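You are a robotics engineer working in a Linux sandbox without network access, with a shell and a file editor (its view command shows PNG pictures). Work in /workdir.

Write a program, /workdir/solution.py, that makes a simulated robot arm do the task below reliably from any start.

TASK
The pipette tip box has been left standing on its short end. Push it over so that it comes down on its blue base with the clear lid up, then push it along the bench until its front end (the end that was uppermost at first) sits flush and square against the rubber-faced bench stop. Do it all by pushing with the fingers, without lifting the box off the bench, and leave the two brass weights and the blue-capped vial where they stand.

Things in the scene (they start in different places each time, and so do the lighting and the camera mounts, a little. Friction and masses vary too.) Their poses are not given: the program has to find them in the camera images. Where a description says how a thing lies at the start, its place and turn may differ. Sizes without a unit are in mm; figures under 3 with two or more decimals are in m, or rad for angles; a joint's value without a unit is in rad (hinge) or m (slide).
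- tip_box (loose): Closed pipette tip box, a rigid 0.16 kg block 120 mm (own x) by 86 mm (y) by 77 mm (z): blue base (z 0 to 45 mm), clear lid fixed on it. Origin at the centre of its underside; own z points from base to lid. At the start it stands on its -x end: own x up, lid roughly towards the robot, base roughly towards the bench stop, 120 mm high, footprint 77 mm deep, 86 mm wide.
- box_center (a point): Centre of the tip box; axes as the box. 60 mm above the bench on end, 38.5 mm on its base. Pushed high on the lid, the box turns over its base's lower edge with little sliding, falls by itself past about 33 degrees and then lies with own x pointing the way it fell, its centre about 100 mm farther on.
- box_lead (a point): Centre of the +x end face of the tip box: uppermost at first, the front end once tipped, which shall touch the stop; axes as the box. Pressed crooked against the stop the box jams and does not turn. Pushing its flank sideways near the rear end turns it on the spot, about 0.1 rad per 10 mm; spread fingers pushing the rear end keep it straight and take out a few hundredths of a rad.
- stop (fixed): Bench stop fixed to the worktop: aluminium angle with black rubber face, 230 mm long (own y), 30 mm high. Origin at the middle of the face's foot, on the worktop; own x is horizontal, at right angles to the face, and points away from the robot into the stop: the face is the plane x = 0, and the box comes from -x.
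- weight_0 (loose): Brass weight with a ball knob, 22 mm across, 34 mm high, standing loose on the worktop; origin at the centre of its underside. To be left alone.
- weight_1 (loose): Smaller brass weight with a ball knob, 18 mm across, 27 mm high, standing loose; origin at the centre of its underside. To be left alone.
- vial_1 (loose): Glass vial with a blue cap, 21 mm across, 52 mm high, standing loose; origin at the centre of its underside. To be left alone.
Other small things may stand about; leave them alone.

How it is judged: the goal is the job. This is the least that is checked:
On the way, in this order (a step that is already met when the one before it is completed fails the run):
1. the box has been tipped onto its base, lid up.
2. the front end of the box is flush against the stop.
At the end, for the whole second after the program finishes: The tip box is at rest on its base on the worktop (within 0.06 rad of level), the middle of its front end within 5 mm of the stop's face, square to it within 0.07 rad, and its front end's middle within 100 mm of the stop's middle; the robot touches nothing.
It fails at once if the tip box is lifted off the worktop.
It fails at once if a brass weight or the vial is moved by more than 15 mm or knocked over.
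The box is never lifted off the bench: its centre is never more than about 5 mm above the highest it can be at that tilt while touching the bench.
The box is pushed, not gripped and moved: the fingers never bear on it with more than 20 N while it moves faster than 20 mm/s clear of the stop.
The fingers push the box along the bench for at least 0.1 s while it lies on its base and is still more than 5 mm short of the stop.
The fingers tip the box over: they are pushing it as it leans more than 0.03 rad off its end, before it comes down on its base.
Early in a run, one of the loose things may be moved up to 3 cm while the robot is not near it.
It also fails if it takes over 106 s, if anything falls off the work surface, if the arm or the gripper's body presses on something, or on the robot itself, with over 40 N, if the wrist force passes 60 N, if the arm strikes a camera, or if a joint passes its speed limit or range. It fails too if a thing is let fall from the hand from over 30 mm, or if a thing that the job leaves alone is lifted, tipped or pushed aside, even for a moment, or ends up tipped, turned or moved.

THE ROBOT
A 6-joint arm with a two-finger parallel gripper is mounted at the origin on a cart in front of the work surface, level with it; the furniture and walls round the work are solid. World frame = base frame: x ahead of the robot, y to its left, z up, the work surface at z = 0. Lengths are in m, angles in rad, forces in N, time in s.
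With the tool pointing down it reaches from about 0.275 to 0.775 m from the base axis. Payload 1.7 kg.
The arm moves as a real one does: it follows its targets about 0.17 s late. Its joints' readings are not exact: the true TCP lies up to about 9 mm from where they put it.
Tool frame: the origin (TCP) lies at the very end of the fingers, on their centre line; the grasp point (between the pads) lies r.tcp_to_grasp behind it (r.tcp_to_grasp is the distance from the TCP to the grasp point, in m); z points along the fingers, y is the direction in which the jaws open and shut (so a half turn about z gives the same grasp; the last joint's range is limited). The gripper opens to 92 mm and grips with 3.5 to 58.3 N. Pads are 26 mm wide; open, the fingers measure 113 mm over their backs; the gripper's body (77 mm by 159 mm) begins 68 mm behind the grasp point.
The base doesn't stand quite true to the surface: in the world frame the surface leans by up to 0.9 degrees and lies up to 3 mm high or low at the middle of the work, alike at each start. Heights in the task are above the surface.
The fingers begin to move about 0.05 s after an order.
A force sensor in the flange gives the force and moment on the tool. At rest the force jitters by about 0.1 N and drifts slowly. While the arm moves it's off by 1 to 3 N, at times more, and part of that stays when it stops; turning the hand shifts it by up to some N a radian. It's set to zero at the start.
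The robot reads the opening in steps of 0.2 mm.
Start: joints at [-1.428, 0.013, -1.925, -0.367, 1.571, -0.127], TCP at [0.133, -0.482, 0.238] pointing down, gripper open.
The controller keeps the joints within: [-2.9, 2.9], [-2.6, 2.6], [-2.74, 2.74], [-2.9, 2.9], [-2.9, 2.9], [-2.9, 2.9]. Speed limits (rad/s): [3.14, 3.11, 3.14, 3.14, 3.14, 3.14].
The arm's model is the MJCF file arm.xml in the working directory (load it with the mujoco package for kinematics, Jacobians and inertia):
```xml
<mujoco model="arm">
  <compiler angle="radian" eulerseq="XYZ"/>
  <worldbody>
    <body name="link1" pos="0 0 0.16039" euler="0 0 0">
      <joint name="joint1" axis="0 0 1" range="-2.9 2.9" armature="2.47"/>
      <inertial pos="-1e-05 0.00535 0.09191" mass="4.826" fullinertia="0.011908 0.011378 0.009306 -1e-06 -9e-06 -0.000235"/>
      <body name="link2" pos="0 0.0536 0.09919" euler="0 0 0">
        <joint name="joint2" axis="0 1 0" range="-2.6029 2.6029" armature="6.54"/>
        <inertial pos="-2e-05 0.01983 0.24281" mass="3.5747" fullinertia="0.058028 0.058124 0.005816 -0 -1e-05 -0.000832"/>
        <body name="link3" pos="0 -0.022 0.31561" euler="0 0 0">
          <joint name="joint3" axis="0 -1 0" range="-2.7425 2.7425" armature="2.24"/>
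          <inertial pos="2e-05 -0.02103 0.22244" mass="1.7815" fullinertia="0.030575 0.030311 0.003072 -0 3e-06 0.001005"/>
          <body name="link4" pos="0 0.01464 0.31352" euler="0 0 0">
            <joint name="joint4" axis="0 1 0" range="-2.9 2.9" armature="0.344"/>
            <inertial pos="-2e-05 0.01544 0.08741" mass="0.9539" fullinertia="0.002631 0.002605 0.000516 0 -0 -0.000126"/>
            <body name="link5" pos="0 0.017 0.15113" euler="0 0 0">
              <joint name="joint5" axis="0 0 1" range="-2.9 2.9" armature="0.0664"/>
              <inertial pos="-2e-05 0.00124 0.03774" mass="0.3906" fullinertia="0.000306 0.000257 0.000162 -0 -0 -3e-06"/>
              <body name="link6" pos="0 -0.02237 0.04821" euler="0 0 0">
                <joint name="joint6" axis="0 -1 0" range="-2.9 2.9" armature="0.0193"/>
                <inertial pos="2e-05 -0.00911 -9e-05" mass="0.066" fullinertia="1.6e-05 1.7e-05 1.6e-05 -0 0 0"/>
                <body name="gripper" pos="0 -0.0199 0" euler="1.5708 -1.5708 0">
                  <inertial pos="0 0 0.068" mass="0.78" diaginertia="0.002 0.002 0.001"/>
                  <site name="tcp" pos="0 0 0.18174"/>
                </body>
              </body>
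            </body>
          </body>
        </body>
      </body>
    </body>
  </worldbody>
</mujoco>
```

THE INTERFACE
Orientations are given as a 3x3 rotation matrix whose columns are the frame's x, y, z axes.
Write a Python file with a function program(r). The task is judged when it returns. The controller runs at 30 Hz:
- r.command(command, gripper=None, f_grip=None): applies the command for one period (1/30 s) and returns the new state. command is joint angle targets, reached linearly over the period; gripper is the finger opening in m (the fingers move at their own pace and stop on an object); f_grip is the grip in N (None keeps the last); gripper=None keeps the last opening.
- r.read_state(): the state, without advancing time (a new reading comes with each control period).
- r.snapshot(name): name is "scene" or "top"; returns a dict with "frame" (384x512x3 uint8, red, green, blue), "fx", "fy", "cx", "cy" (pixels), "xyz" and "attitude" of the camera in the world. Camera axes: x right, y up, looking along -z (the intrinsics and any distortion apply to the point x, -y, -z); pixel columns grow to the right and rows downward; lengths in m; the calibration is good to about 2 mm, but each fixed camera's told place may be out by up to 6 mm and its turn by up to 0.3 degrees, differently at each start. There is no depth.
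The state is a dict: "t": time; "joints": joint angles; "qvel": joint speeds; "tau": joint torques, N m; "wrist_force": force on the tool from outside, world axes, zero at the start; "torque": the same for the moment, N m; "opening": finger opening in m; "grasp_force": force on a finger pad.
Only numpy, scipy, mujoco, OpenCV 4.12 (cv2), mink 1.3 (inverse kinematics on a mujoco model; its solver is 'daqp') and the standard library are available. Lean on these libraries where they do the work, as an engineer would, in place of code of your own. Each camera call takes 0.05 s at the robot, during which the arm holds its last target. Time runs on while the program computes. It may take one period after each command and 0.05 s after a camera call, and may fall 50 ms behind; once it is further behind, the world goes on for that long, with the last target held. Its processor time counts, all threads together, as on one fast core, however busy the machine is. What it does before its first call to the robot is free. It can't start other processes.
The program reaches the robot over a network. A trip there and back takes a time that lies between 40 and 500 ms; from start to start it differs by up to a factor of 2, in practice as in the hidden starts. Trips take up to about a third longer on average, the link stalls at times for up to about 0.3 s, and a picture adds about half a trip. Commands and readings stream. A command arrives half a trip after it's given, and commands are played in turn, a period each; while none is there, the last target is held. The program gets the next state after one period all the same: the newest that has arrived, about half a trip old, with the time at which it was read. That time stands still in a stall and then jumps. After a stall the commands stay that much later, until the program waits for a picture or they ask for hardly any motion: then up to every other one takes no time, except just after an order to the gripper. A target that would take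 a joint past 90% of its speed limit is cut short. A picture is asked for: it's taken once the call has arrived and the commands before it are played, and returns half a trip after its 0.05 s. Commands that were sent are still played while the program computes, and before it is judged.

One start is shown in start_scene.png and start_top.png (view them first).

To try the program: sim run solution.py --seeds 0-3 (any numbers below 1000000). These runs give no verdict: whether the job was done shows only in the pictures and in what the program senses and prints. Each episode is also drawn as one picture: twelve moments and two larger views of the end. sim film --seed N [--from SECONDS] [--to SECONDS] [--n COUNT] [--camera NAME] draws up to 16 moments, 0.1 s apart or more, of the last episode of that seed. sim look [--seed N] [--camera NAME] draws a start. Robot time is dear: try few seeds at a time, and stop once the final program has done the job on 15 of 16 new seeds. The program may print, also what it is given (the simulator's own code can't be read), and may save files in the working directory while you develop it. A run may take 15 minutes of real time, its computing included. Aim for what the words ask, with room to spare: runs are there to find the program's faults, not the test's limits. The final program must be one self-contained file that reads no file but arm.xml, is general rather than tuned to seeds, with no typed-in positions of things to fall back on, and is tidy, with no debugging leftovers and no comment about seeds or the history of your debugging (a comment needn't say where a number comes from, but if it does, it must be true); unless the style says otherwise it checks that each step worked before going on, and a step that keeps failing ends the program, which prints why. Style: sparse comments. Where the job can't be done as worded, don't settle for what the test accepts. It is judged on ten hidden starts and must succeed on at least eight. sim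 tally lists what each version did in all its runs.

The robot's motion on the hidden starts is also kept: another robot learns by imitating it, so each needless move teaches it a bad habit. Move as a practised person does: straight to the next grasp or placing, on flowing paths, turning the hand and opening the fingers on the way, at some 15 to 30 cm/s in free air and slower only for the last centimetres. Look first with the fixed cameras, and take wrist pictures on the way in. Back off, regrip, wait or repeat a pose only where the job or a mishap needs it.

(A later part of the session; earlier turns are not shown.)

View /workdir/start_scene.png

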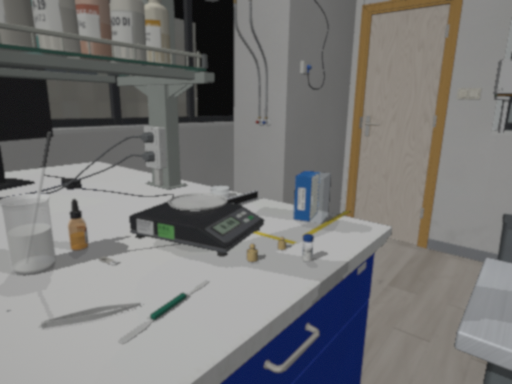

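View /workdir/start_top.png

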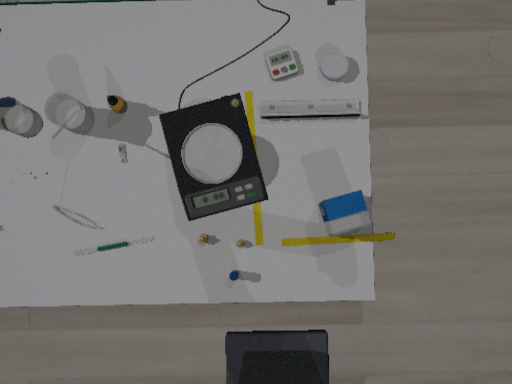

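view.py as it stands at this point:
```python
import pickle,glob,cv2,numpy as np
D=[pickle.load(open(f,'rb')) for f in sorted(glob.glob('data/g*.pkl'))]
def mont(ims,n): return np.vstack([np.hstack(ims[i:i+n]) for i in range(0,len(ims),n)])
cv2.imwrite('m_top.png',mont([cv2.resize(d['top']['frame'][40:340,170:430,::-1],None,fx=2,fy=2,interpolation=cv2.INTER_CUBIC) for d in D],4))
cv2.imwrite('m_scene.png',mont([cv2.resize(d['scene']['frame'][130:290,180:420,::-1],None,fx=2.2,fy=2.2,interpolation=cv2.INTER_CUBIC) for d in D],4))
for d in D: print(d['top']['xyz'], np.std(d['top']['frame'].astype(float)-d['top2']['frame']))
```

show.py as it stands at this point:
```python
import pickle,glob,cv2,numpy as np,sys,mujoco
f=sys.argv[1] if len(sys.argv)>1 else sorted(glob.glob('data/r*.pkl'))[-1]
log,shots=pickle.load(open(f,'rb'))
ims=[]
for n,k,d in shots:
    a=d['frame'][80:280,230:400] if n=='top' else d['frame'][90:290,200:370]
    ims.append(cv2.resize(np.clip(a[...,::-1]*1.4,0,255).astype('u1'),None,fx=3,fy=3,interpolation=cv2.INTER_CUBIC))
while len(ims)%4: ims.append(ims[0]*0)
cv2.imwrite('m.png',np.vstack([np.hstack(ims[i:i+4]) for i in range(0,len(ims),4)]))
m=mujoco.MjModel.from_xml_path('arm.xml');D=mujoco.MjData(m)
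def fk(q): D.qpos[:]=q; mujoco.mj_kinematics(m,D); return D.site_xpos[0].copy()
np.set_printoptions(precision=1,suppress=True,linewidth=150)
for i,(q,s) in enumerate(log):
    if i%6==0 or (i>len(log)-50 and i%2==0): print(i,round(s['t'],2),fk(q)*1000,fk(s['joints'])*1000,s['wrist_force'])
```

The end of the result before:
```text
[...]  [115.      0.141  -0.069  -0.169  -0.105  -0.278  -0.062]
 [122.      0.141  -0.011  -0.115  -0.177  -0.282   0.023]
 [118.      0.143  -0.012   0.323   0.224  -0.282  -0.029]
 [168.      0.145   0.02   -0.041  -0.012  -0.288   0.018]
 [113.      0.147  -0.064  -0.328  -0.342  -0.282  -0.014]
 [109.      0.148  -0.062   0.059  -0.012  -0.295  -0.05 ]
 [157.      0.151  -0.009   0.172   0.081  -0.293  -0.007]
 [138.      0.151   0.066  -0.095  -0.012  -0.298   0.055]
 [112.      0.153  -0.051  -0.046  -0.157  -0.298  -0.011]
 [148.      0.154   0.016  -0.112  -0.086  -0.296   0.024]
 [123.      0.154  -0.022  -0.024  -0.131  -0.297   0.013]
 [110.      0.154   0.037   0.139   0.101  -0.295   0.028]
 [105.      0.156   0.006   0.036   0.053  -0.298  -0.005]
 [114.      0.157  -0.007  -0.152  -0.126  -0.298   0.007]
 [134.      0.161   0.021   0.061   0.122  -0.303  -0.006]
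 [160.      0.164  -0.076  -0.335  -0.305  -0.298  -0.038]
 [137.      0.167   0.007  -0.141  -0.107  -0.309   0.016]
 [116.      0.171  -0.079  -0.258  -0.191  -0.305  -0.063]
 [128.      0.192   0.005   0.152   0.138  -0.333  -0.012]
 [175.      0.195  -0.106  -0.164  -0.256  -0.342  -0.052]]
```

```bash
cd /workdir; cat > solution.py <<'E'
"""Tip the pipette tip box onto its base and push it flush against the bench stop.

Poses on the bench are (x, y, heading). The box's is that of its centre, heading the way
it falls; the stop's is that of the middle of its face, heading into the stop.
"""
import cv2
import mink
import mujoco
import numpy as np
from scipy.interpolate import interp1d
from scipy.ndimage import map_coordinates
from scipy.optimize import least_squares
from scipy.stats import siegelslopes

RATE = 30
BOX_L, BOX_W, BOX_H, BASE_H = 0.120, 0.086, 0.077, 0.045
RIM = 0.003                     # blue border round the rack of tips
STOP_L, STOP_H, RUBBER = 0.230, 0.030, 0.003

SPREAD = 0.050                  # finger opening for pushing
FINGER_FRONT, FINGER_BACK = 0.011, 0.010    # from the TCP to the pushing edge, and to a shut finger's back
STANDOFF = 0.022                # covers the errors of camera and arm together
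HOVER_Z, TIP_Z, AIM_Z, FLANK_Z, PUSH_Z = 0.140, 0.100, 0.055, 0.045, 0.022
AIM_LEAN, PUSH_LEAN = 0.2, 0.3  # leaning the hand back makes the fingertips touch first
TIP_ANGLE = 0.78
FAST, NEAR, PUSH, GENTLE, CREEP = 0.27, 0.15, 0.07, 0.035, 0.003
CREEP_GAP = 0.002
TOUCH_N, BLOCKED_N = 3.0, 10.0

AXLE = 0.040                    # a steered box turns about a point this far ahead of its centre
AIM_AXLE, SWING_AXLE = 0.020, 0.055
MAX_BEND, AIM_BEND = 8.0, 14.0  # rad/m, lying and standing
FLANK_X = -0.045
MARGIN, EDGE_MARGIN = 0.016, 0.004
EXTRA_MOVE = 2.0                # what a separate turning push costs in the planner
GAP_OK, SKEW_OK, OFFSET_OK = 0.003, 0.045, 0.090


class Failure(Exception):
    pass


# ---------------------------------------------------------------- geometry

def place(pose, x, y=0.0):
    """World position of the point (x, y) of a pose's frame."""
    c, s = np.cos(pose[..., 2]), np.sin(pose[..., 2])
    return np.stack([pose[..., 0] + c * x - s * y, pose[..., 1] + s * x + c * y], -1)


def local(pose, point):
    """A world position in a pose's frame."""
    c, s = np.cos(pose[..., 2]), np.sin(pose[..., 2])
    dx, dy = point[..., 0] - pose[..., 0], point[..., 1] - pose[..., 1]
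    return c * dx + s * dy, c * dy - s * dx


def shifted(pose, x, y=0.0):
    return np.concatenate([place(pose, x, y), pose[..., 2:]], -1)


def steered(box, headings, length, axle):
    """Poses of a box whose axle point travels `length` through the given headings."""
    mid = (headings[..., 1:] + headings[..., :-1]) / 2
    steps = np.stack([np.cos(mid), np.sin(mid)], -1) * np.asarray(length)[..., None, None] / mid.shape[-1]
    track = np.cumsum(np.concatenate([0 * steps[..., :1, :], steps], -2), -2) + place(box, axle)
    return shifted(np.concatenate([track, headings[..., None]], -1), -axle)


def swung(box, turn):
    return steered(box, box[2] + np.linspace(0, turn, 8), 0.0, SWING_AXLE)


def aimed(box, turn):
    return steered(box, box[2] + np.linspace(0, turn, 8), abs(turn) / AIM_BEND, AIM_AXLE)


def landed(box):
    return shifted(box, (BOX_H + BOX_L) / 2)


def relation(box, stop):
    """Gap, sideways offset and skew of the lying box's front end at the stop."""
    x, y = local(stop, place(box, BOX_L / 2))
    return -x, y, box[..., 2] - stop[2]


def corner_gap(box, stop):
    gap, _, skew = relation(box, stop)
    return gap - BOX_W / 2 * np.abs(np.sin(skew))


# ---------------------------------------------------------------- vision

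class View:
    """A picture from the top camera."""

    def __init__(self, shot):
        self.rgb = shot["frame"].astype(np.float32)
        self.grey = self.rgb.mean(2)
        self.blue = self.rgb[..., 2] - self.rgb[..., 0]
        self.focal = np.array([shot["fx"], shot["fy"]])
        self.centre = np.array([shot["cx"], shot["cy"]])
        self.eye = np.asarray(shot["xyz"])
        self.rot = np.asarray(shot["attitude"]) * [1, -1, -1]

    def sample(self, image, xy, z):
        p = (np.concatenate([xy, np.full_like(xy[..., :1], z)], -1) - self.eye) @ self.rot
        uv = p[..., :2] / p[..., 2:] * self.focal + self.centre
        return map_coordinates(image, [uv[..., 1], uv[..., 0]], order=1, mode="nearest")

    def patch(self, image, pose, xs, ys, z):
        """The image on a grid of a pose's frame at height z; rows run along xs."""
        return self.sample(image, place(pose, xs[:, None], ys[None, :]), z)

    def ground(self, uv, z):
        ray = np.append((uv - self.centre) / self.focal, 1.0) @ self.rot.T
        return self.eye[:2] + ray[:2] * (z - self.eye[2]) / ray[2]


def span(half, step):
    n = int(round(half / step))
    return np.arange(-n, n + 1) * step


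def kernel(n):
    return cv2.getStructuringElement(cv2.MORPH_ELLIPSE, (n, n))


def find_standing(view):
    """The box on end, from the blue part of its upper face; None if there is none."""
    mask = cv2.morphologyEx((view.blue > 35).astype(np.uint8), cv2.MORPH_OPEN, kernel(5))
    count, labels, stats, middles = cv2.connectedComponentsWithStats(mask)
    grid = span(0.07, 0.0005)
    for i in range(1, count):
        if stats[i, cv2.CC_STAT_AREA] < 400:
            continue
        near = np.append(view.ground(middles[i], BOX_L), 0.0)
        face = view.patch(view.blue, near, grid, grid, BOX_L) > 0.6 * np.median(view.blue[labels == i])
        face = cv2.morphologyEx(face.astype(np.uint8), cv2.MORPH_OPEN, kernel(13))
        outline = max(cv2.findContours(face, cv2.RETR_LIST, cv2.CHAIN_APPROX_SIMPLE)[0], key=cv2.contourArea)
        middle, size, angle = cv2.minAreaRect(grid[outline[:, 0, ::-1]].astype(np.float32))
        if np.abs(np.sort(size) - [BASE_H, BOX_W]).max() < 0.012:
            heading = np.radians(angle) + (np.pi / 2 if size[0] > size[1] else 0.0)
            heading = (heading + np.pi / 2) % np.pi - np.pi / 2
            return shifted(np.append(near[:2] + middle, heading), (BASE_H - BOX_H) / 2)
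    return None


def find_lying(view, guess):
    """The box on its base, from the blue rim under its lid; None if there is none near the guess."""
    ridge = cv2.morphologyEx(cv2.GaussianBlur(view.blue, (0, 0), 0.6), cv2.MORPH_TOPHAT, kernel(7))
    step = 0.002
    xs, ys = span(BOX_L / 2 + 0.05, step), span(BOX_W / 2 + 0.05, step)
    ring = np.zeros((len(span(BOX_L / 2, step)), len(span(BOX_W / 2, step))), np.float32)
    ring[[0, 1, -2, -1]] = ring[:, [0, 1, -2, -1]] = 1
    best = -1.0
    for turn in span(0.36, 0.03):
        frame = guess + [0, 0, turn]
        seen = view.patch(np.minimum(ridge, 25), frame, xs, ys, BASE_H * 0.8)
        _, score, _, (j, i) = cv2.minMaxLoc(cv2.matchTemplate(seen, ring, cv2.TM_CCOEFF_NORMED))
        if score > best:
            best, box = score, shifted(frame, xs[i + len(ring) // 2], ys[j + ring.shape[1] // 2])
    if best < 0.3:
        return None

    across = span(0.007, 0.0005)
    for _ in range(2):
        points, sides, reaches = [], [], []
        for side, (depth, width) in enumerate([(BOX_L, BOX_W), (BOX_W, BOX_L)] * 2):
            frame = box + [0, 0, side * np.pi / 2]
            # A wall that faces the camera widens the blue band outwards.
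            slope = (local(frame, view.eye)[0] - depth / 2) / (view.eye[2] - BASE_H)
            reach = depth / 2 - RIM / 2 + max(slope, 0.0) * BASE_H / 2
            along = span(width / 2 - 0.008, 0.004)
            band = view.patch(ridge, frame, reach + across, along, BASE_H)
            weight = np.maximum(band - 0.5 * band.max(0), 0) + 1e-6
            clear = band.max(0) > 8
            points.append(place(frame, reach + across @ weight / weight.sum(0), along)[clear])
            sides += [side * np.pi / 2] * clear.sum()
            reaches += [reach] * clear.sum()
        points, turns = np.vstack(points), np.outer(sides, [0, 0, 1])
        box = least_squares(lambda pose: local(pose + turns, points)[0] - reaches, box,
                            loss="soft_l1", f_scale=0.0007, x_scale=[1, 1, 20]).x
    return box


def find_stop(view, box):
    """The stop, from the black strip of its rubber face somewhere beyond the box."""
    shade = np.log(view.grey + 10)
    step = 0.002
    xs, ys = span(0.16, step) + 0.30, span(0.30, step)
    best = 0.0
    for heading in span(0.3, 0.015):
        frame = np.append(box[:2], heading)
        seen = view.patch(shade, frame, xs, ys, STOP_H)
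        strip = np.clip(np.minimum(seen[:-8], seen[8:]) - seen[4:-4], 0, 0.6)
        _, score, _, (j, i) = cv2.minMaxLoc(cv2.blur(strip, (int(STOP_L / step), 1)))
        if score > best:
            best, stop = score, shifted(frame, xs[i + 4], ys[j])
    if best < 0.25:
        raise Failure("the bench stop is not in sight")

    # The strip's far edge, against the aluminium, is the one that shadows leave sharp.
    xs, ys = span(0.008, 0.0002), span(STOP_L / 2 - 0.012, 0.002)
    edge = []
    for profile in view.patch(view.grey, stop, xs, ys, STOP_H).T:
        low = profile.argmin()
        rise = np.maximum.accumulate(profile[low:low + 25])
        edge.append(np.interp((rise[0] + rise[-1]) / 2, rise, xs[low:low + 25]))
    slope, offset = siegelslopes(edge, ys)
    return shifted(stop, offset - RUBBER) - [0, 0, np.arctan(slope)]


def find_bench_edge(view, box, stop):
    """The bench's side edge, to the right of the stop, as a pose that heads along it."""
    xs, ys = span(0.22, 0.01), -np.arange(0.08, 0.25, 0.002)
    best = -np.inf
    for heading in span(0.1, 0.01):
        frame = np.array([(box[0] + stop[0]) / 2, stop[1], heading])
        seen = view.patch(view.grey, frame, xs, ys, 0.0)
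        drop = np.percentile(seen[:, :-4] - seen[:, 4:], 35, axis=0)
        if drop.max() > best:
            best, edge = drop.max(), shifted(frame, 0.0, ys[drop.argmax() + 2])
    return edge


def small_things(view):
    """Mask of the vial's cap and the brass weights; yellow tape is more saturated than brass."""
    red, _, blue = np.moveaxis(cv2.GaussianBlur(view.rgb, (0, 0), 0.7), 2, 0)
    green = cv2.GaussianBlur(view.rgb[..., 1], (0, 0), 0.7)
    brass = (red - blue > 0.25 * red) & (red - green > 0.2 * (red - blue))
    mask = cv2.morphologyEx((brass | (view.blue > 30)).astype(np.uint8), cv2.MORPH_OPEN, kernel(3))
    _, labels, stats, _ = cv2.connectedComponentsWithStats(mask)
    small = (stats[:, 2:4].max(1) < 18) & (stats[:, cv2.CC_STAT_AREA] > 12)
    return cv2.dilate(small[labels].astype(np.uint8), kernel(3))


class Bench:
    """The stop, and how much room there is at each point on the way to it."""

    STEP = 0.002

    def __init__(self, view, box):
        self.stop = find_stop(view, box)
        self.frame = np.append((box[:2] + self.stop[:2]) / 2, 0.0)
        self.grid = span(0.34, self.STEP)
        points = place(self.frame, self.grid[:, None], self.grid[None, :])
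        self.to_edge = local(find_bench_edge(view, box, self.stop), points)[1]
        grey = view.sample(view.grey, points, STOP_H)
        self.open = (self.to_edge > 0.01) & (local(self.stop, points)[0] < -0.012)
        dark = grey < 0.5 * np.percentile(grey[self.open], 75)
        dark = cv2.morphologyEx(dark.astype(np.uint8), cv2.MORPH_OPEN, kernel(3))
        self.taken = cv2.morphologyEx(dark, cv2.MORPH_CLOSE, kernel(15)).astype(bool)
        self.taken &= self.beside(box, points)
        self.note_things(view, box)

    def beside(self, box, points):
        x, y = local(box, points)
        return self.open & ((np.abs(x) > BOX_H / 2 + 0.015) | (np.abs(y) > BOX_W / 2 + 0.02))

    def note_things(self, view, box):
        points = place(self.frame, self.grid[:, None], self.grid[None, :])
        self.taken |= (view.sample(small_things(view).astype(np.float32), points, STOP_H) > 0.5) & self.open
        outside, inside = (cv2.distanceTransform(m.astype(np.uint8), cv2.DIST_L2, 5) for m in (~self.taken, self.taken))
        self.room = np.minimum((outside - inside) * self.STEP - MARGIN, self.to_edge - EDGE_MARGIN)

    def crowding(self, points):
        """How far the worst of some points (second last axis) reaches into the margins."""
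        index = np.rint((points - self.frame[:2] - self.grid[0]) / self.STEP).astype(int)
        index = np.clip(index, 0, len(self.grid) - 1)
        return np.maximum(-self.room[index[..., 0], index[..., 1]].min(-1), 0.0)


# ---------------------------------------------------------------- planning

def outline(poses, length):
    """Points along the front and flanks of the box, and the fingers behind it."""
    flank, front = np.linspace(-length / 2, length / 2, 8), np.linspace(-BOX_W / 2, BOX_W / 2, 6)
    x = np.r_[flank, flank, np.full(6, length / 2), np.full(2, -length / 2 - 0.025)]
    y = np.r_[np.full(8, BOX_W / 2), np.full(8, -BOX_W / 2), front, -0.03, 0.03]
    return place(poses[..., None, :], x, y)


def crowding_cost(bench, points):
    depth = (bench.crowding(points) / 0.006) ** 2
    return (depth.max(-1) + depth.mean(-1)) / 2


def plan_steering(bench, box):
    """Cost and poses of the best push that brings the lying box square just short of the stop."""
    u = np.linspace(0, 1, 16)
    bow, wave = (a.reshape(-1, 1) for a in np.meshgrid(span(0.3, 0.025), span(0.06, 0.03)))
    skews = relation(box, bench.stop)[2] * (1 - u) + bow * np.sin(np.pi * u) + wave * np.sin(2 * np.pi * u)
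    plans = []
    for end_gap, extra in ((STANDOFF, 0.0), (0.008, 0.7)):
        ahead = -local(bench.stop, place(box, AXLE))[0] - (BOX_L / 2 - AXLE) - end_gap
        length = max(ahead, 0.003) / np.cos(skews).mean(1)
        poses = steered(box, bench.stop[2] + skews, length, AXLE)
        bend = np.abs(np.diff(skews)).max(1) * (len(u) - 1) / length / MAX_BEND
        offset = np.abs(relation(poses[:, -1], bench.stop)[1])
        cost = (extra + bend ** 2 + 20 * np.maximum(bend - 1, 0) + (np.maximum(offset - 0.04, 0) / 0.018) ** 2
                + crowding_cost(bench, outline(poses, BOX_L)))
        plans.append((cost.min(), poses[cost.argmin()]))
    return min(plans, key=lambda plan: plan[0])


def plan_push(bench, box):
    """Cost and poses of the push to the stop; no poses if the box is to be swung square first."""
    cost, poses = plan_steering(bench, box)
    skew = relation(box, bench.stop)[2]
    if cost > EXTRA_MOVE and abs(skew) > SKEW_OK:
        swing = swung(box, -skew)
        fingers = place(box, np.array([[FLANK_X, FLANK_X - 0.05]]), -np.sign(skew) * (BOX_W / 2 + STANDOFF))
        swing_cost = (EXTRA_MOVE + plan_steering(bench, swing[-1])[0] + crowding_cost(bench, outline(swing, BOX_L))
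                      + (np.sign(skew) < 0) * crowding_cost(bench, fingers))
        if swing_cost < cost:
            return swing_cost, None
    return cost, poses


def plan_aim(bench, box):
    """The turn to give the standing box so that it falls clear and in line with the stop; mostly 0."""
    best, best_turn = plan_push(bench, landed(box))[0], 0.0
    if best < EXTRA_MOVE + 1:
        return 0.0
    for turn in np.delete(span(0.56, 0.08), 7):
        poses = aimed(box, turn)
        fallen = landed(shifted(poses[-1], 0.005))
        if corner_gap(fallen, bench.stop) < STANDOFF:
            continue
        cost = EXTRA_MOVE + plan_push(bench, fallen)[0] + crowding_cost(bench, outline(poses, BOX_H)[1:, :-2])
        if cost < best:
            best, best_turn = cost, turn
    return best_turn


# ---------------------------------------------------------------- motion

def hand(pose, x, y, z, lean, opening=SPREAD):
    """Hand pose (x, y, z, heading, lean, opening) at a point of a bench pose's frame."""
    return np.r_[place(pose, x, y), z, pose[2], lean, opening]


class Arm:
    WINDOW = np.hanning(13)[1:-1] / np.hanning(13).sum()

    def __init__(self, r):
        self.config = mink.Configuration(mujoco.MjModel.from_xml_path("arm.xml"))
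        self.task = mink.FrameTask("tcp", "site", position_cost=1.0, orientation_cost=0.3)
        self.r = r
        state = r.read_state()
        self.forces = [state["wrist_force"]]
        self.config.update(state["joints"])
        tcp = self.config.get_transform_frame_to_world("tcp", "site")
        jaw = tcp.rotation().as_matrix()[:, 1]
        self.flip = np.sign(jaw[1])
        self.pose = np.r_[tcp.translation(), np.arctan(-jaw[0] / jaw[1]), 0.0, state["opening"]]

    @property
    def bench_pose(self):
        return self.pose[[0, 1, 3]]

    def command(self, pose):
        heading, lean, opening = pose[3:]
        # Close in, leaning back would fold the wrist against the arm's base.
        lean = min(lean, (np.hypot(*pose[:2]) - 0.345) / 0.2)
        z = np.array([np.cos(heading) * np.sin(lean), np.sin(heading) * np.sin(lean), -np.cos(lean)])
        y = np.array([-np.sin(heading), np.cos(heading), 0.0]) * self.flip
        turn = mink.SO3.from_matrix(np.column_stack([np.cross(y, z), y, z]))
        self.task.set_target(mink.SE3.from_rotation_and_translation(turn, pose[:3]))
        for _ in range(2):
            self.config.integrate_inplace(mink.solve_ik(self.config, [self.task], 1.0, "daqp", damping=1e-6), 1.0)
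        order = opening if abs(opening - self.pose[5]) > 1e-7 else None
        self.forces.append(self.r.command(self.config.q.copy(), gripper=order)["wrist_force"])
        self.pose = pose

    def resistance(self):
        """The recent rise of the force against the push, which leaves out the sensor's drift."""
        rise = self.forces[-1] - np.median(self.forces[-20:], axis=0)
        return np.linalg.norm(rise)

    def move(self, legs, limit=BLOCKED_N):
        """Flow through (pose, speed) legs. Stops, and returns False, at a force over the limit."""
        path = np.array([self.pose] + [pose for pose, _ in legs])
        lengths = np.linalg.norm(np.diff(path, axis=0) * [1, 1, 1, 0.12, 0.15, 0], axis=1)
        times = np.r_[0, np.cumsum(lengths / [speed for _, speed in legs] + 1e-6)]
        samples = interp1d(times, path, axis=0)(np.linspace(0, times[-1], int(times[-1] * RATE) + 2))
        pad = len(self.WINDOW) - 1
        samples = np.pad(samples, ((pad, pad), (0, 0)), mode="edge")
        for pose in np.column_stack([np.convolve(column, self.WINDOW, "valid") for column in samples.T])[1:]:
            self.command(pose)
            if self.resistance() > limit:
                return False
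        return True

    def go(self, legs, what):
        if not self.move(legs):
            self.move([(self.pose + np.r_[place(self.bench_pose, -0.02) - self.pose[:2], 0.02, 0, 0, 0], NEAR)], np.inf)
            raise Failure(f"the hand met something while {what}")

    def look(self, settle=0.0):
        for _ in range(round(settle * RATE)):
            self.command(self.pose)
        return View(self.r.snapshot("top"))


def get_behind(arm, box, length, z, lean):
    """Legs that bring the spread fingers up to the rear face, round or over the box."""
    rear = -length / 2 - FINGER_FRONT
    x, y = local(box, arm.pose)
    legs = []
    if x > rear - STANDOFF + 0.004:
        legs.append((hand(box, rear - STANDOFF - 0.004, y, arm.pose[2], arm.pose[4], arm.pose[5]), NEAR))
    return legs + [(hand(box, rear - STANDOFF, 0, z, lean), NEAR)]


# ---------------------------------------------------------------- the job

def see_standing(arm, settle=0.0):
    for _ in range(3):
        view = arm.look(settle)
        box = find_standing(view)
        if box is not None:
            return view, box
    raise Failure("no box standing on its end is in sight")


def see_lying(arm, guess, settle=0.25):
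    for _ in range(3):
        box = find_lying(arm.look(settle), guess)
        if box is not None:
            return box
    raise Failure("the box is not to be seen lying on its base")


def aim(arm, box, turn):
    """Steer the standing box with a push too low to tip it."""
    rear = -BOX_H / 2 - FINGER_FRONT
    poses = aimed(box, turn)
    end = shifted(poses[-1], 0.005)
    arm.go(get_behind(arm, box, BOX_H, AIM_Z, AIM_LEAN)
           + [(hand(pose, rear, 0, AIM_Z, AIM_LEAN), PUSH) for pose in [*poses, end]]
           + [(hand(end, rear, 0, AIM_Z, AIM_LEAN), PUSH),
              (hand(end, rear - STANDOFF, 0, AIM_Z + 0.01, AIM_LEAN), PUSH),
              (hand(end, rear - STANDOFF, 0, TIP_Z, 0.0), NEAR)], "turning the standing box")


def tip(arm, box):
    """Follow a point high on the lid as the box turns over its lower edge, then draw back."""
    hinge = shifted(box, BOX_H / 2)
    arc = [hand(hinge, TIP_Z * np.sin(a) - BOX_H * np.cos(a) - FINGER_FRONT, 0,
                TIP_Z * np.cos(a) + BOX_H * np.sin(a), PUSH_LEAN * a / 2) for a in np.linspace(0, TIP_ANGLE, 12)]
    arm.go(get_behind(arm, box, BOX_H, TIP_Z, 0.0) + [(pose, PUSH) for pose in arc]
           + [(hand(hinge, -FINGER_FRONT - STANDOFF, 0, arc[-1][2], PUSH_LEAN), NEAR)], "tipping the box")


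def lay_down(arm):
    view, box = see_standing(arm)
    bench = Bench(view, box)
    for _ in range(3):
        # The box may be shifted while the hand is on its way, so look again from close by.
        arm.go([(hand(box, -BOX_H / 2 - FINGER_FRONT - 0.035, 0, HOVER_Z, 0.0), FAST)], "going to the box")
        view, box = see_standing(arm)
        bench.note_things(view, box)
        for _ in range(2):
            turn = plan_aim(bench, box)
            if not turn:
                break
            print(f"turning the standing box by {turn:+.2f} rad so that it falls clear")
            aim(arm, box, turn)
            _, box = see_standing(arm)
        if bench.crowding(outline(landed(box), BOX_L)[:-2]) > MARGIN + 0.005:
            raise Failure("there is no room for the box to fall")
        tip(arm, box)
        view = arm.look(0.1)
        standing = find_standing(view)
        if standing is None:
            lying = find_lying(view, landed(box))
            return bench, see_lying(arm, landed(box)) if lying is None else lying
        box = standing
    raise Failure("the box would not tip over")


def swing(arm, bench, box):
    """Turn the lying box on the spot by pushing its flank near the rear end."""
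    skew = relation(box, bench.stop)[2]
    side = -np.sign(skew)
    flank = side * (BOX_W / 2 + FINGER_BACK)
    wide = flank + side * STANDOFF
    rear = -BOX_L / 2 - FINGER_FRONT - STANDOFF
    print(f"swinging the box by {-skew:+.2f} rad")
    legs = get_behind(arm, box, BOX_L, 0, 0)[:-1]
    legs += [(hand(box, rear, wide, max(FLANK_Z, arm.pose[2] - 0.04), PUSH_LEAN, 0.0), NEAR),
             (hand(box, FLANK_X, wide, FLANK_Z, PUSH_LEAN, 0.0), NEAR)]
    x, y, turn = FLANK_X, flank, -0.8 * skew
    for _ in range(3):
        poses = swung(box, turn)
        arm.go(legs + [(hand(pose, x, y, FLANK_Z, PUSH_LEAN, 0.0), PUSH) for pose in poses], "swinging the box")
        box = see_lying(arm, poses[-1])
        turn = -relation(box, bench.stop)[2]
        if turn * side < SKEW_OK or plan_push(bench, box)[1] is not None:
            break
        legs, (x, y) = [], local(box, arm.pose)
    return box


def advance(arm, bench, box, poses):
    """Steer the box along the plan, as far as is safe without seeing it."""
    rear = -BOX_L / 2 - FINGER_FRONT
    poses = interp1d(np.linspace(0, 1, len(poses)), poses, axis=0)(np.linspace(0, 1, 60))
    safe = poses[corner_gap(poses, bench.stop) > STANDOFF - 0.002]
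    if not len(safe):
        safe = [shifted(box, corner_gap(box, bench.stop) - STANDOFF)]
    arm.go(get_behind(arm, box, BOX_L, PUSH_Z, PUSH_LEAN)
           + [(hand(pose, rear, 0, PUSH_Z, PUSH_LEAN), PUSH) for pose in safe], "pushing the box")
    return see_lying(arm, safe[-1])


def seat(arm, bench, box, touching):
    """Square the box up over the gap that is left, creep until the stop is felt, and withdraw."""
    stop = bench.stop
    x, y = local(box, arm.pose)
    twist = np.clip(arm.pose[3] - box[2], -0.025, 0.025) if touching else 0.0
    skews = relation(box, stop)[2] * np.clip(np.linspace(1, -0.2, 13), 0, None)
    ahead = -local(stop, place(box, AXLE))[0] - (BOX_L / 2 - AXLE)
    poses = steered(box, stop[2] + skews, max(ahead - CREEP_GAP, 0.0), AXLE)
    poses = poses[:max(1, np.sum(corner_gap(poses, stop) > CREEP_GAP / 2))]
    last = np.append(poses[-1, :2], stop[2])
    creep = corner_gap(poses[-1], stop) + (CREEP_GAP if touching else 2 * STANDOFF)
    legs = [(hand(pose, x, y, PUSH_Z, PUSH_LEAN), GENTLE) for pose in poses]
    legs.append((hand(last, x + creep, y, PUSH_Z, PUSH_LEAN), CREEP))
    for pose, _ in legs:
        pose[3] += twist
    arm.move(legs, TOUCH_N)
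    here = arm.bench_pose
    arm.command(hand(here, -0.001, 0, PUSH_Z, PUSH_LEAN))
    arm.move([(hand(here, -0.015, 0, PUSH_Z, PUSH_LEAN), PUSH),
              (hand(here, -0.045, 0, PUSH_Z + 0.06, PUSH_LEAN), NEAR)], np.inf)
    return see_lying(arm, last, 0.0)


def push_home(arm, bench, box):
    for _ in range(5):
        poses = plan_push(bench, box)[1]
        if poses is None:
            box = swing(arm, bench, box)
            poses = plan_steering(bench, box)[1]
        before, box = box, advance(arm, bench, box, poses)
        gap, _, skew = relation(box, bench.stop)
        if abs(skew) > SKEW_OK + MAX_BEND * max(gap - CREEP_GAP, 0.0):
            continue
        box = seat(arm, bench, box, touching=local(before, box)[0] > 0.002)
        gap, offset, skew = relation(box, bench.stop)
        print(f"front end: gap {gap * 1e3:.1f} mm, skew {skew:+.3f} rad, {offset * 1e3:+.0f} mm off the middle")
        if abs(offset) > OFFSET_OK:
            raise Failure("the box has come to the stop too far from its middle")
        if gap < GAP_OK and abs(skew) < SKEW_OK:
            return
    raise Failure("the box would not sit flush against the stop")


def program(r):
    arm = Arm(r)
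    try:
        push_home(arm, *lay_down(arm))
        print("done: the box lies flush against the stop")
    except Failure as failure:
        print(f"stopped: {failure}")
E
cat > t1.py <<'E'
import pickle,glob,time,sys
from solution import *
D=[pickle.load(open(f,'rb'))['top'] for f in sorted(glob.glob('data/g*.pkl'))]
names=list(range(24))
for f in sorted(glob.glob('looks/*.png')):
    d=dict(D[1]); d['frame']=cv2.imread(f)[...,::-1]; D.append(d); names.append(int(f[6:9]))
ims=[]
for n,d in zip(names,D):
    t=time.process_time(); v=View(d); b=find_standing(v); B=Bench(v,b); t1=time.process_time()
    turn=plan_aim(B,b); t2=time.process_time()
    f=landed(shifted(aimed(b,turn)[-1],.005)) if turn else landed(b)
    c,p=plan_push(B,f)
    if turn or p is None or c>1.5: print(n,np.round(relation(landed(b),B.stop),3),'turn %.2f cost %.1f'%(turn,c),'SWING' if p is None else np.round(relation(p[-1],B.stop),3),'%.2f %.2f'%(t1-t,t2-t1))
    im=np.dstack([v.patch(v.rgb[...,k],B.frame,B.grid,B.grid,.03) for k in (2,1,0)])*1.3
    im[np.abs(B.room)<.001]=(0,200,0); im[B.taken]*=(1,.3,1); im[B.taken,2]=255
    im=np.clip(im,0,255).astype('u1').copy()
    def draw(P,col,cl=True): cv2.polylines(im,[np.int32(((P-B.frame[:2]-B.grid[0])/B.STEP)[:,::-1]*16)],cl,col,1,shift=4)
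    R=lambda q,l: place(q,np.array([1,1,-1,-1])*l/2,np.array([1,-1,-1,1])*.043)
    draw(R(b,.077),(0,255,255)); draw(R(f,.12),(0,0,255)); draw(place(B.stop,0,np.array([-.115,.115])),(255,255,0))
    if p is not None: draw(R(p[-1],.12),(255,0,0))
    im=im[::-1,::-1][60:290,55:265].copy(); cv2.putText(im,str(n),(2,14),0,.5,(0,0,255),1); ims.append(im)
for k in range(2): cv2.imwrite('m%d.png'%k,np.vstack([np.hstack((ims+ims)[i:i+9]) for i in range(54*k,54*k+54,9)]))
log,shots=pickle.load(open(sorted(glob.glob('data/r*.pkl'))[0],'rb'))
T=[View(d) for n,k,d in shots if n=='top']; b=find_standing(T[1]); st=find_stop(T[0],b)
print(landed(b))
for v in T[2:]:
    t=time.process_time(); l=find_lying(v,landed(b)+([.04,0,.1] if v is T[4] else 0)); print(l,relation(l,st),find_standing(v),time.process_time()-t)
E
python3 t1.py
```

View /workdir/m0.png

View /workdir/m1.png

```text
2 [0.143 0.101 0.452] turn -0.56 cost 3.1 [0.022 0.031 0.   ] 0.14 0.08
7 [0.154 0.077 0.364] turn -0.48 cost 0.0 [0.022 0.012 0.   ] 0.15 0.07
9 [0.078 0.067 0.22 ] turn -0.24 cost 0.0 [0.022 0.036 0.   ] 0.15 0.07
12 [ 0.177 -0.021 -0.012] turn 0.00 cost 8.7 [ 0.008 -0.044 -0.   ] 0.15 0.08
21 [0.108 0.098 0.226] turn -0.40 cost 0.2 [0.022 0.042 0.   ] 0.16 0.08
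100 [0.047 0.064 0.442] turn 0.00 cost 22.3 [0.008 0.064 0.   ] 0.14 0.02
104 [ 0.134 -0.079 -0.045] turn 0.00 cost 2.3 [ 0.022 -0.061  0.   ] 0.16 0.01
111 [0.044 0.06  0.267] turn 0.00 cost 2.8 [0.008 0.059 0.   ] 0.15 0.01
113 [ 0.147 -0.063 -0.313] turn 0.00 cost 2.0 [ 0.022 -0.058  0.   ] 0.15 0.01
115 [ 0.141 -0.069 -0.169] turn 0.24 cost 0.0 [ 0.022 -0.035  0.   ] 0.15 0.06
116 [ 0.171 -0.083 -0.26 ] turn 0.32 cost 0.0 [ 0.022 -0.039  0.   ] 0.15 0.06
117 [ 0.106 -0.092 -0.093] turn 0.32 cost 0.3 [ 0.022 -0.043  0.   ] 0.16 0.06
127 [0.057 0.071 0.191] turn -0.24 cost 0.3 [0.022 0.04  0.   ] 0.15 0.05
128 [0.192 0.004 0.152] turn 0.00 cost 7.1 [ 0.022  0.003 -0.   ] 0.15 0.08
130 [ 0.116 -0.09  -0.127] turn 0.32 cost 0.1 [ 0.022 -0.041  0.   ] 0.15 0.07
135 [0.097 0.072 0.037] turn 0.00 cost 2.9 [ 0.022  0.069 -0.   ] 0.16 0.00
136 [ 0.076 -0.065 -0.122] turn 0.00 cost 2.1 [ 0.022 -0.065  0.   ] 0.15 0.01
143 [ 0.102  0.058 -0.137] turn -0.16 cost 0.5 [0.022 0.028 0.   ] 0.15 0.06
145 [0.088 0.075 0.394] turn -0.40 cost 0.0 [0.022 0.027 0.   ] 0.16 0.07
146 [ 0.136 -0.081  0.057] turn 0.00 cost 2.6 [ 0.022 -0.064  0.   ] 0.16 0.01
156 [0.047 0.045 0.309] turn 0.00 cost 2.5 [0.008 0.045 0.   ] 0.16 0.01
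160 [ 0.163 -0.074 -0.324] turn 0.32 cost 0.0 [ 0.022 -0.034  0.   ] 0.16 0.06
162 [ 0.098 -0.069 -0.32 ] turn 0.32 cost 0.0 [ 0.022 -0.029  0.   ] 0.16 0.07
164 [ 0.128  0.047 -0.007] turn 0.00 cost 2.4 [0.022 0.047 0.   ] 0.16 0.00
170 [ 0.132 -0.056 -0.432] turn 0.00 cost 1.9 [ 0.022 -0.059  0.   ] 0.15 0.00
171 [ 0.129 -0.083 -0.138] turn 0.32 cost 0.1 [ 0.022 -0.033  0.   ] 0.15 0.07
172 [ 0.116 -0.096 -0.023] turn 0.32 cost 0.3 [ 0.022 -0.043  0.   ] 0.16 0.07
173 [ 0.063 -0.076 -0.286] turn 0.32 cost 0.3 [ 0.022 -0.036  0.   ] 0.15 0.06
175 [ 0.195 -0.105 -0.158] turn 0.40 cost 0.0 [ 0.022 -0.036  0.   ] 0.15 0.07
179 [0.132 0.044 0.324] turn 0.00 cost 2.7 [0.022 0.052 0.   ] 0.17 0.01
[ 0.60412688 -0.14751458 -0.16952818]
[ 0.60474117 -0.14774738 -0.16544042] (np.float64(0.09979316246627999), np.float64(-0.06474480885138116), np.float64(-0.27124004902088533)) None 0.037351109999999466
[ 0.60476093 -0.14775354 -0.16687836] (np.float64(0.09979733241342997), np.float64(-0.06483612559099841), np.float64(-0.2726779875861402)) None 0.034854548999998514
[ 0.66617815 -0.15724486  0.10364228] (np.float64(0.037509171343554894), np.float64(-0.0647309347355043), np.float64(-0.002157348042769444)) None 0.03569687999999971
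```

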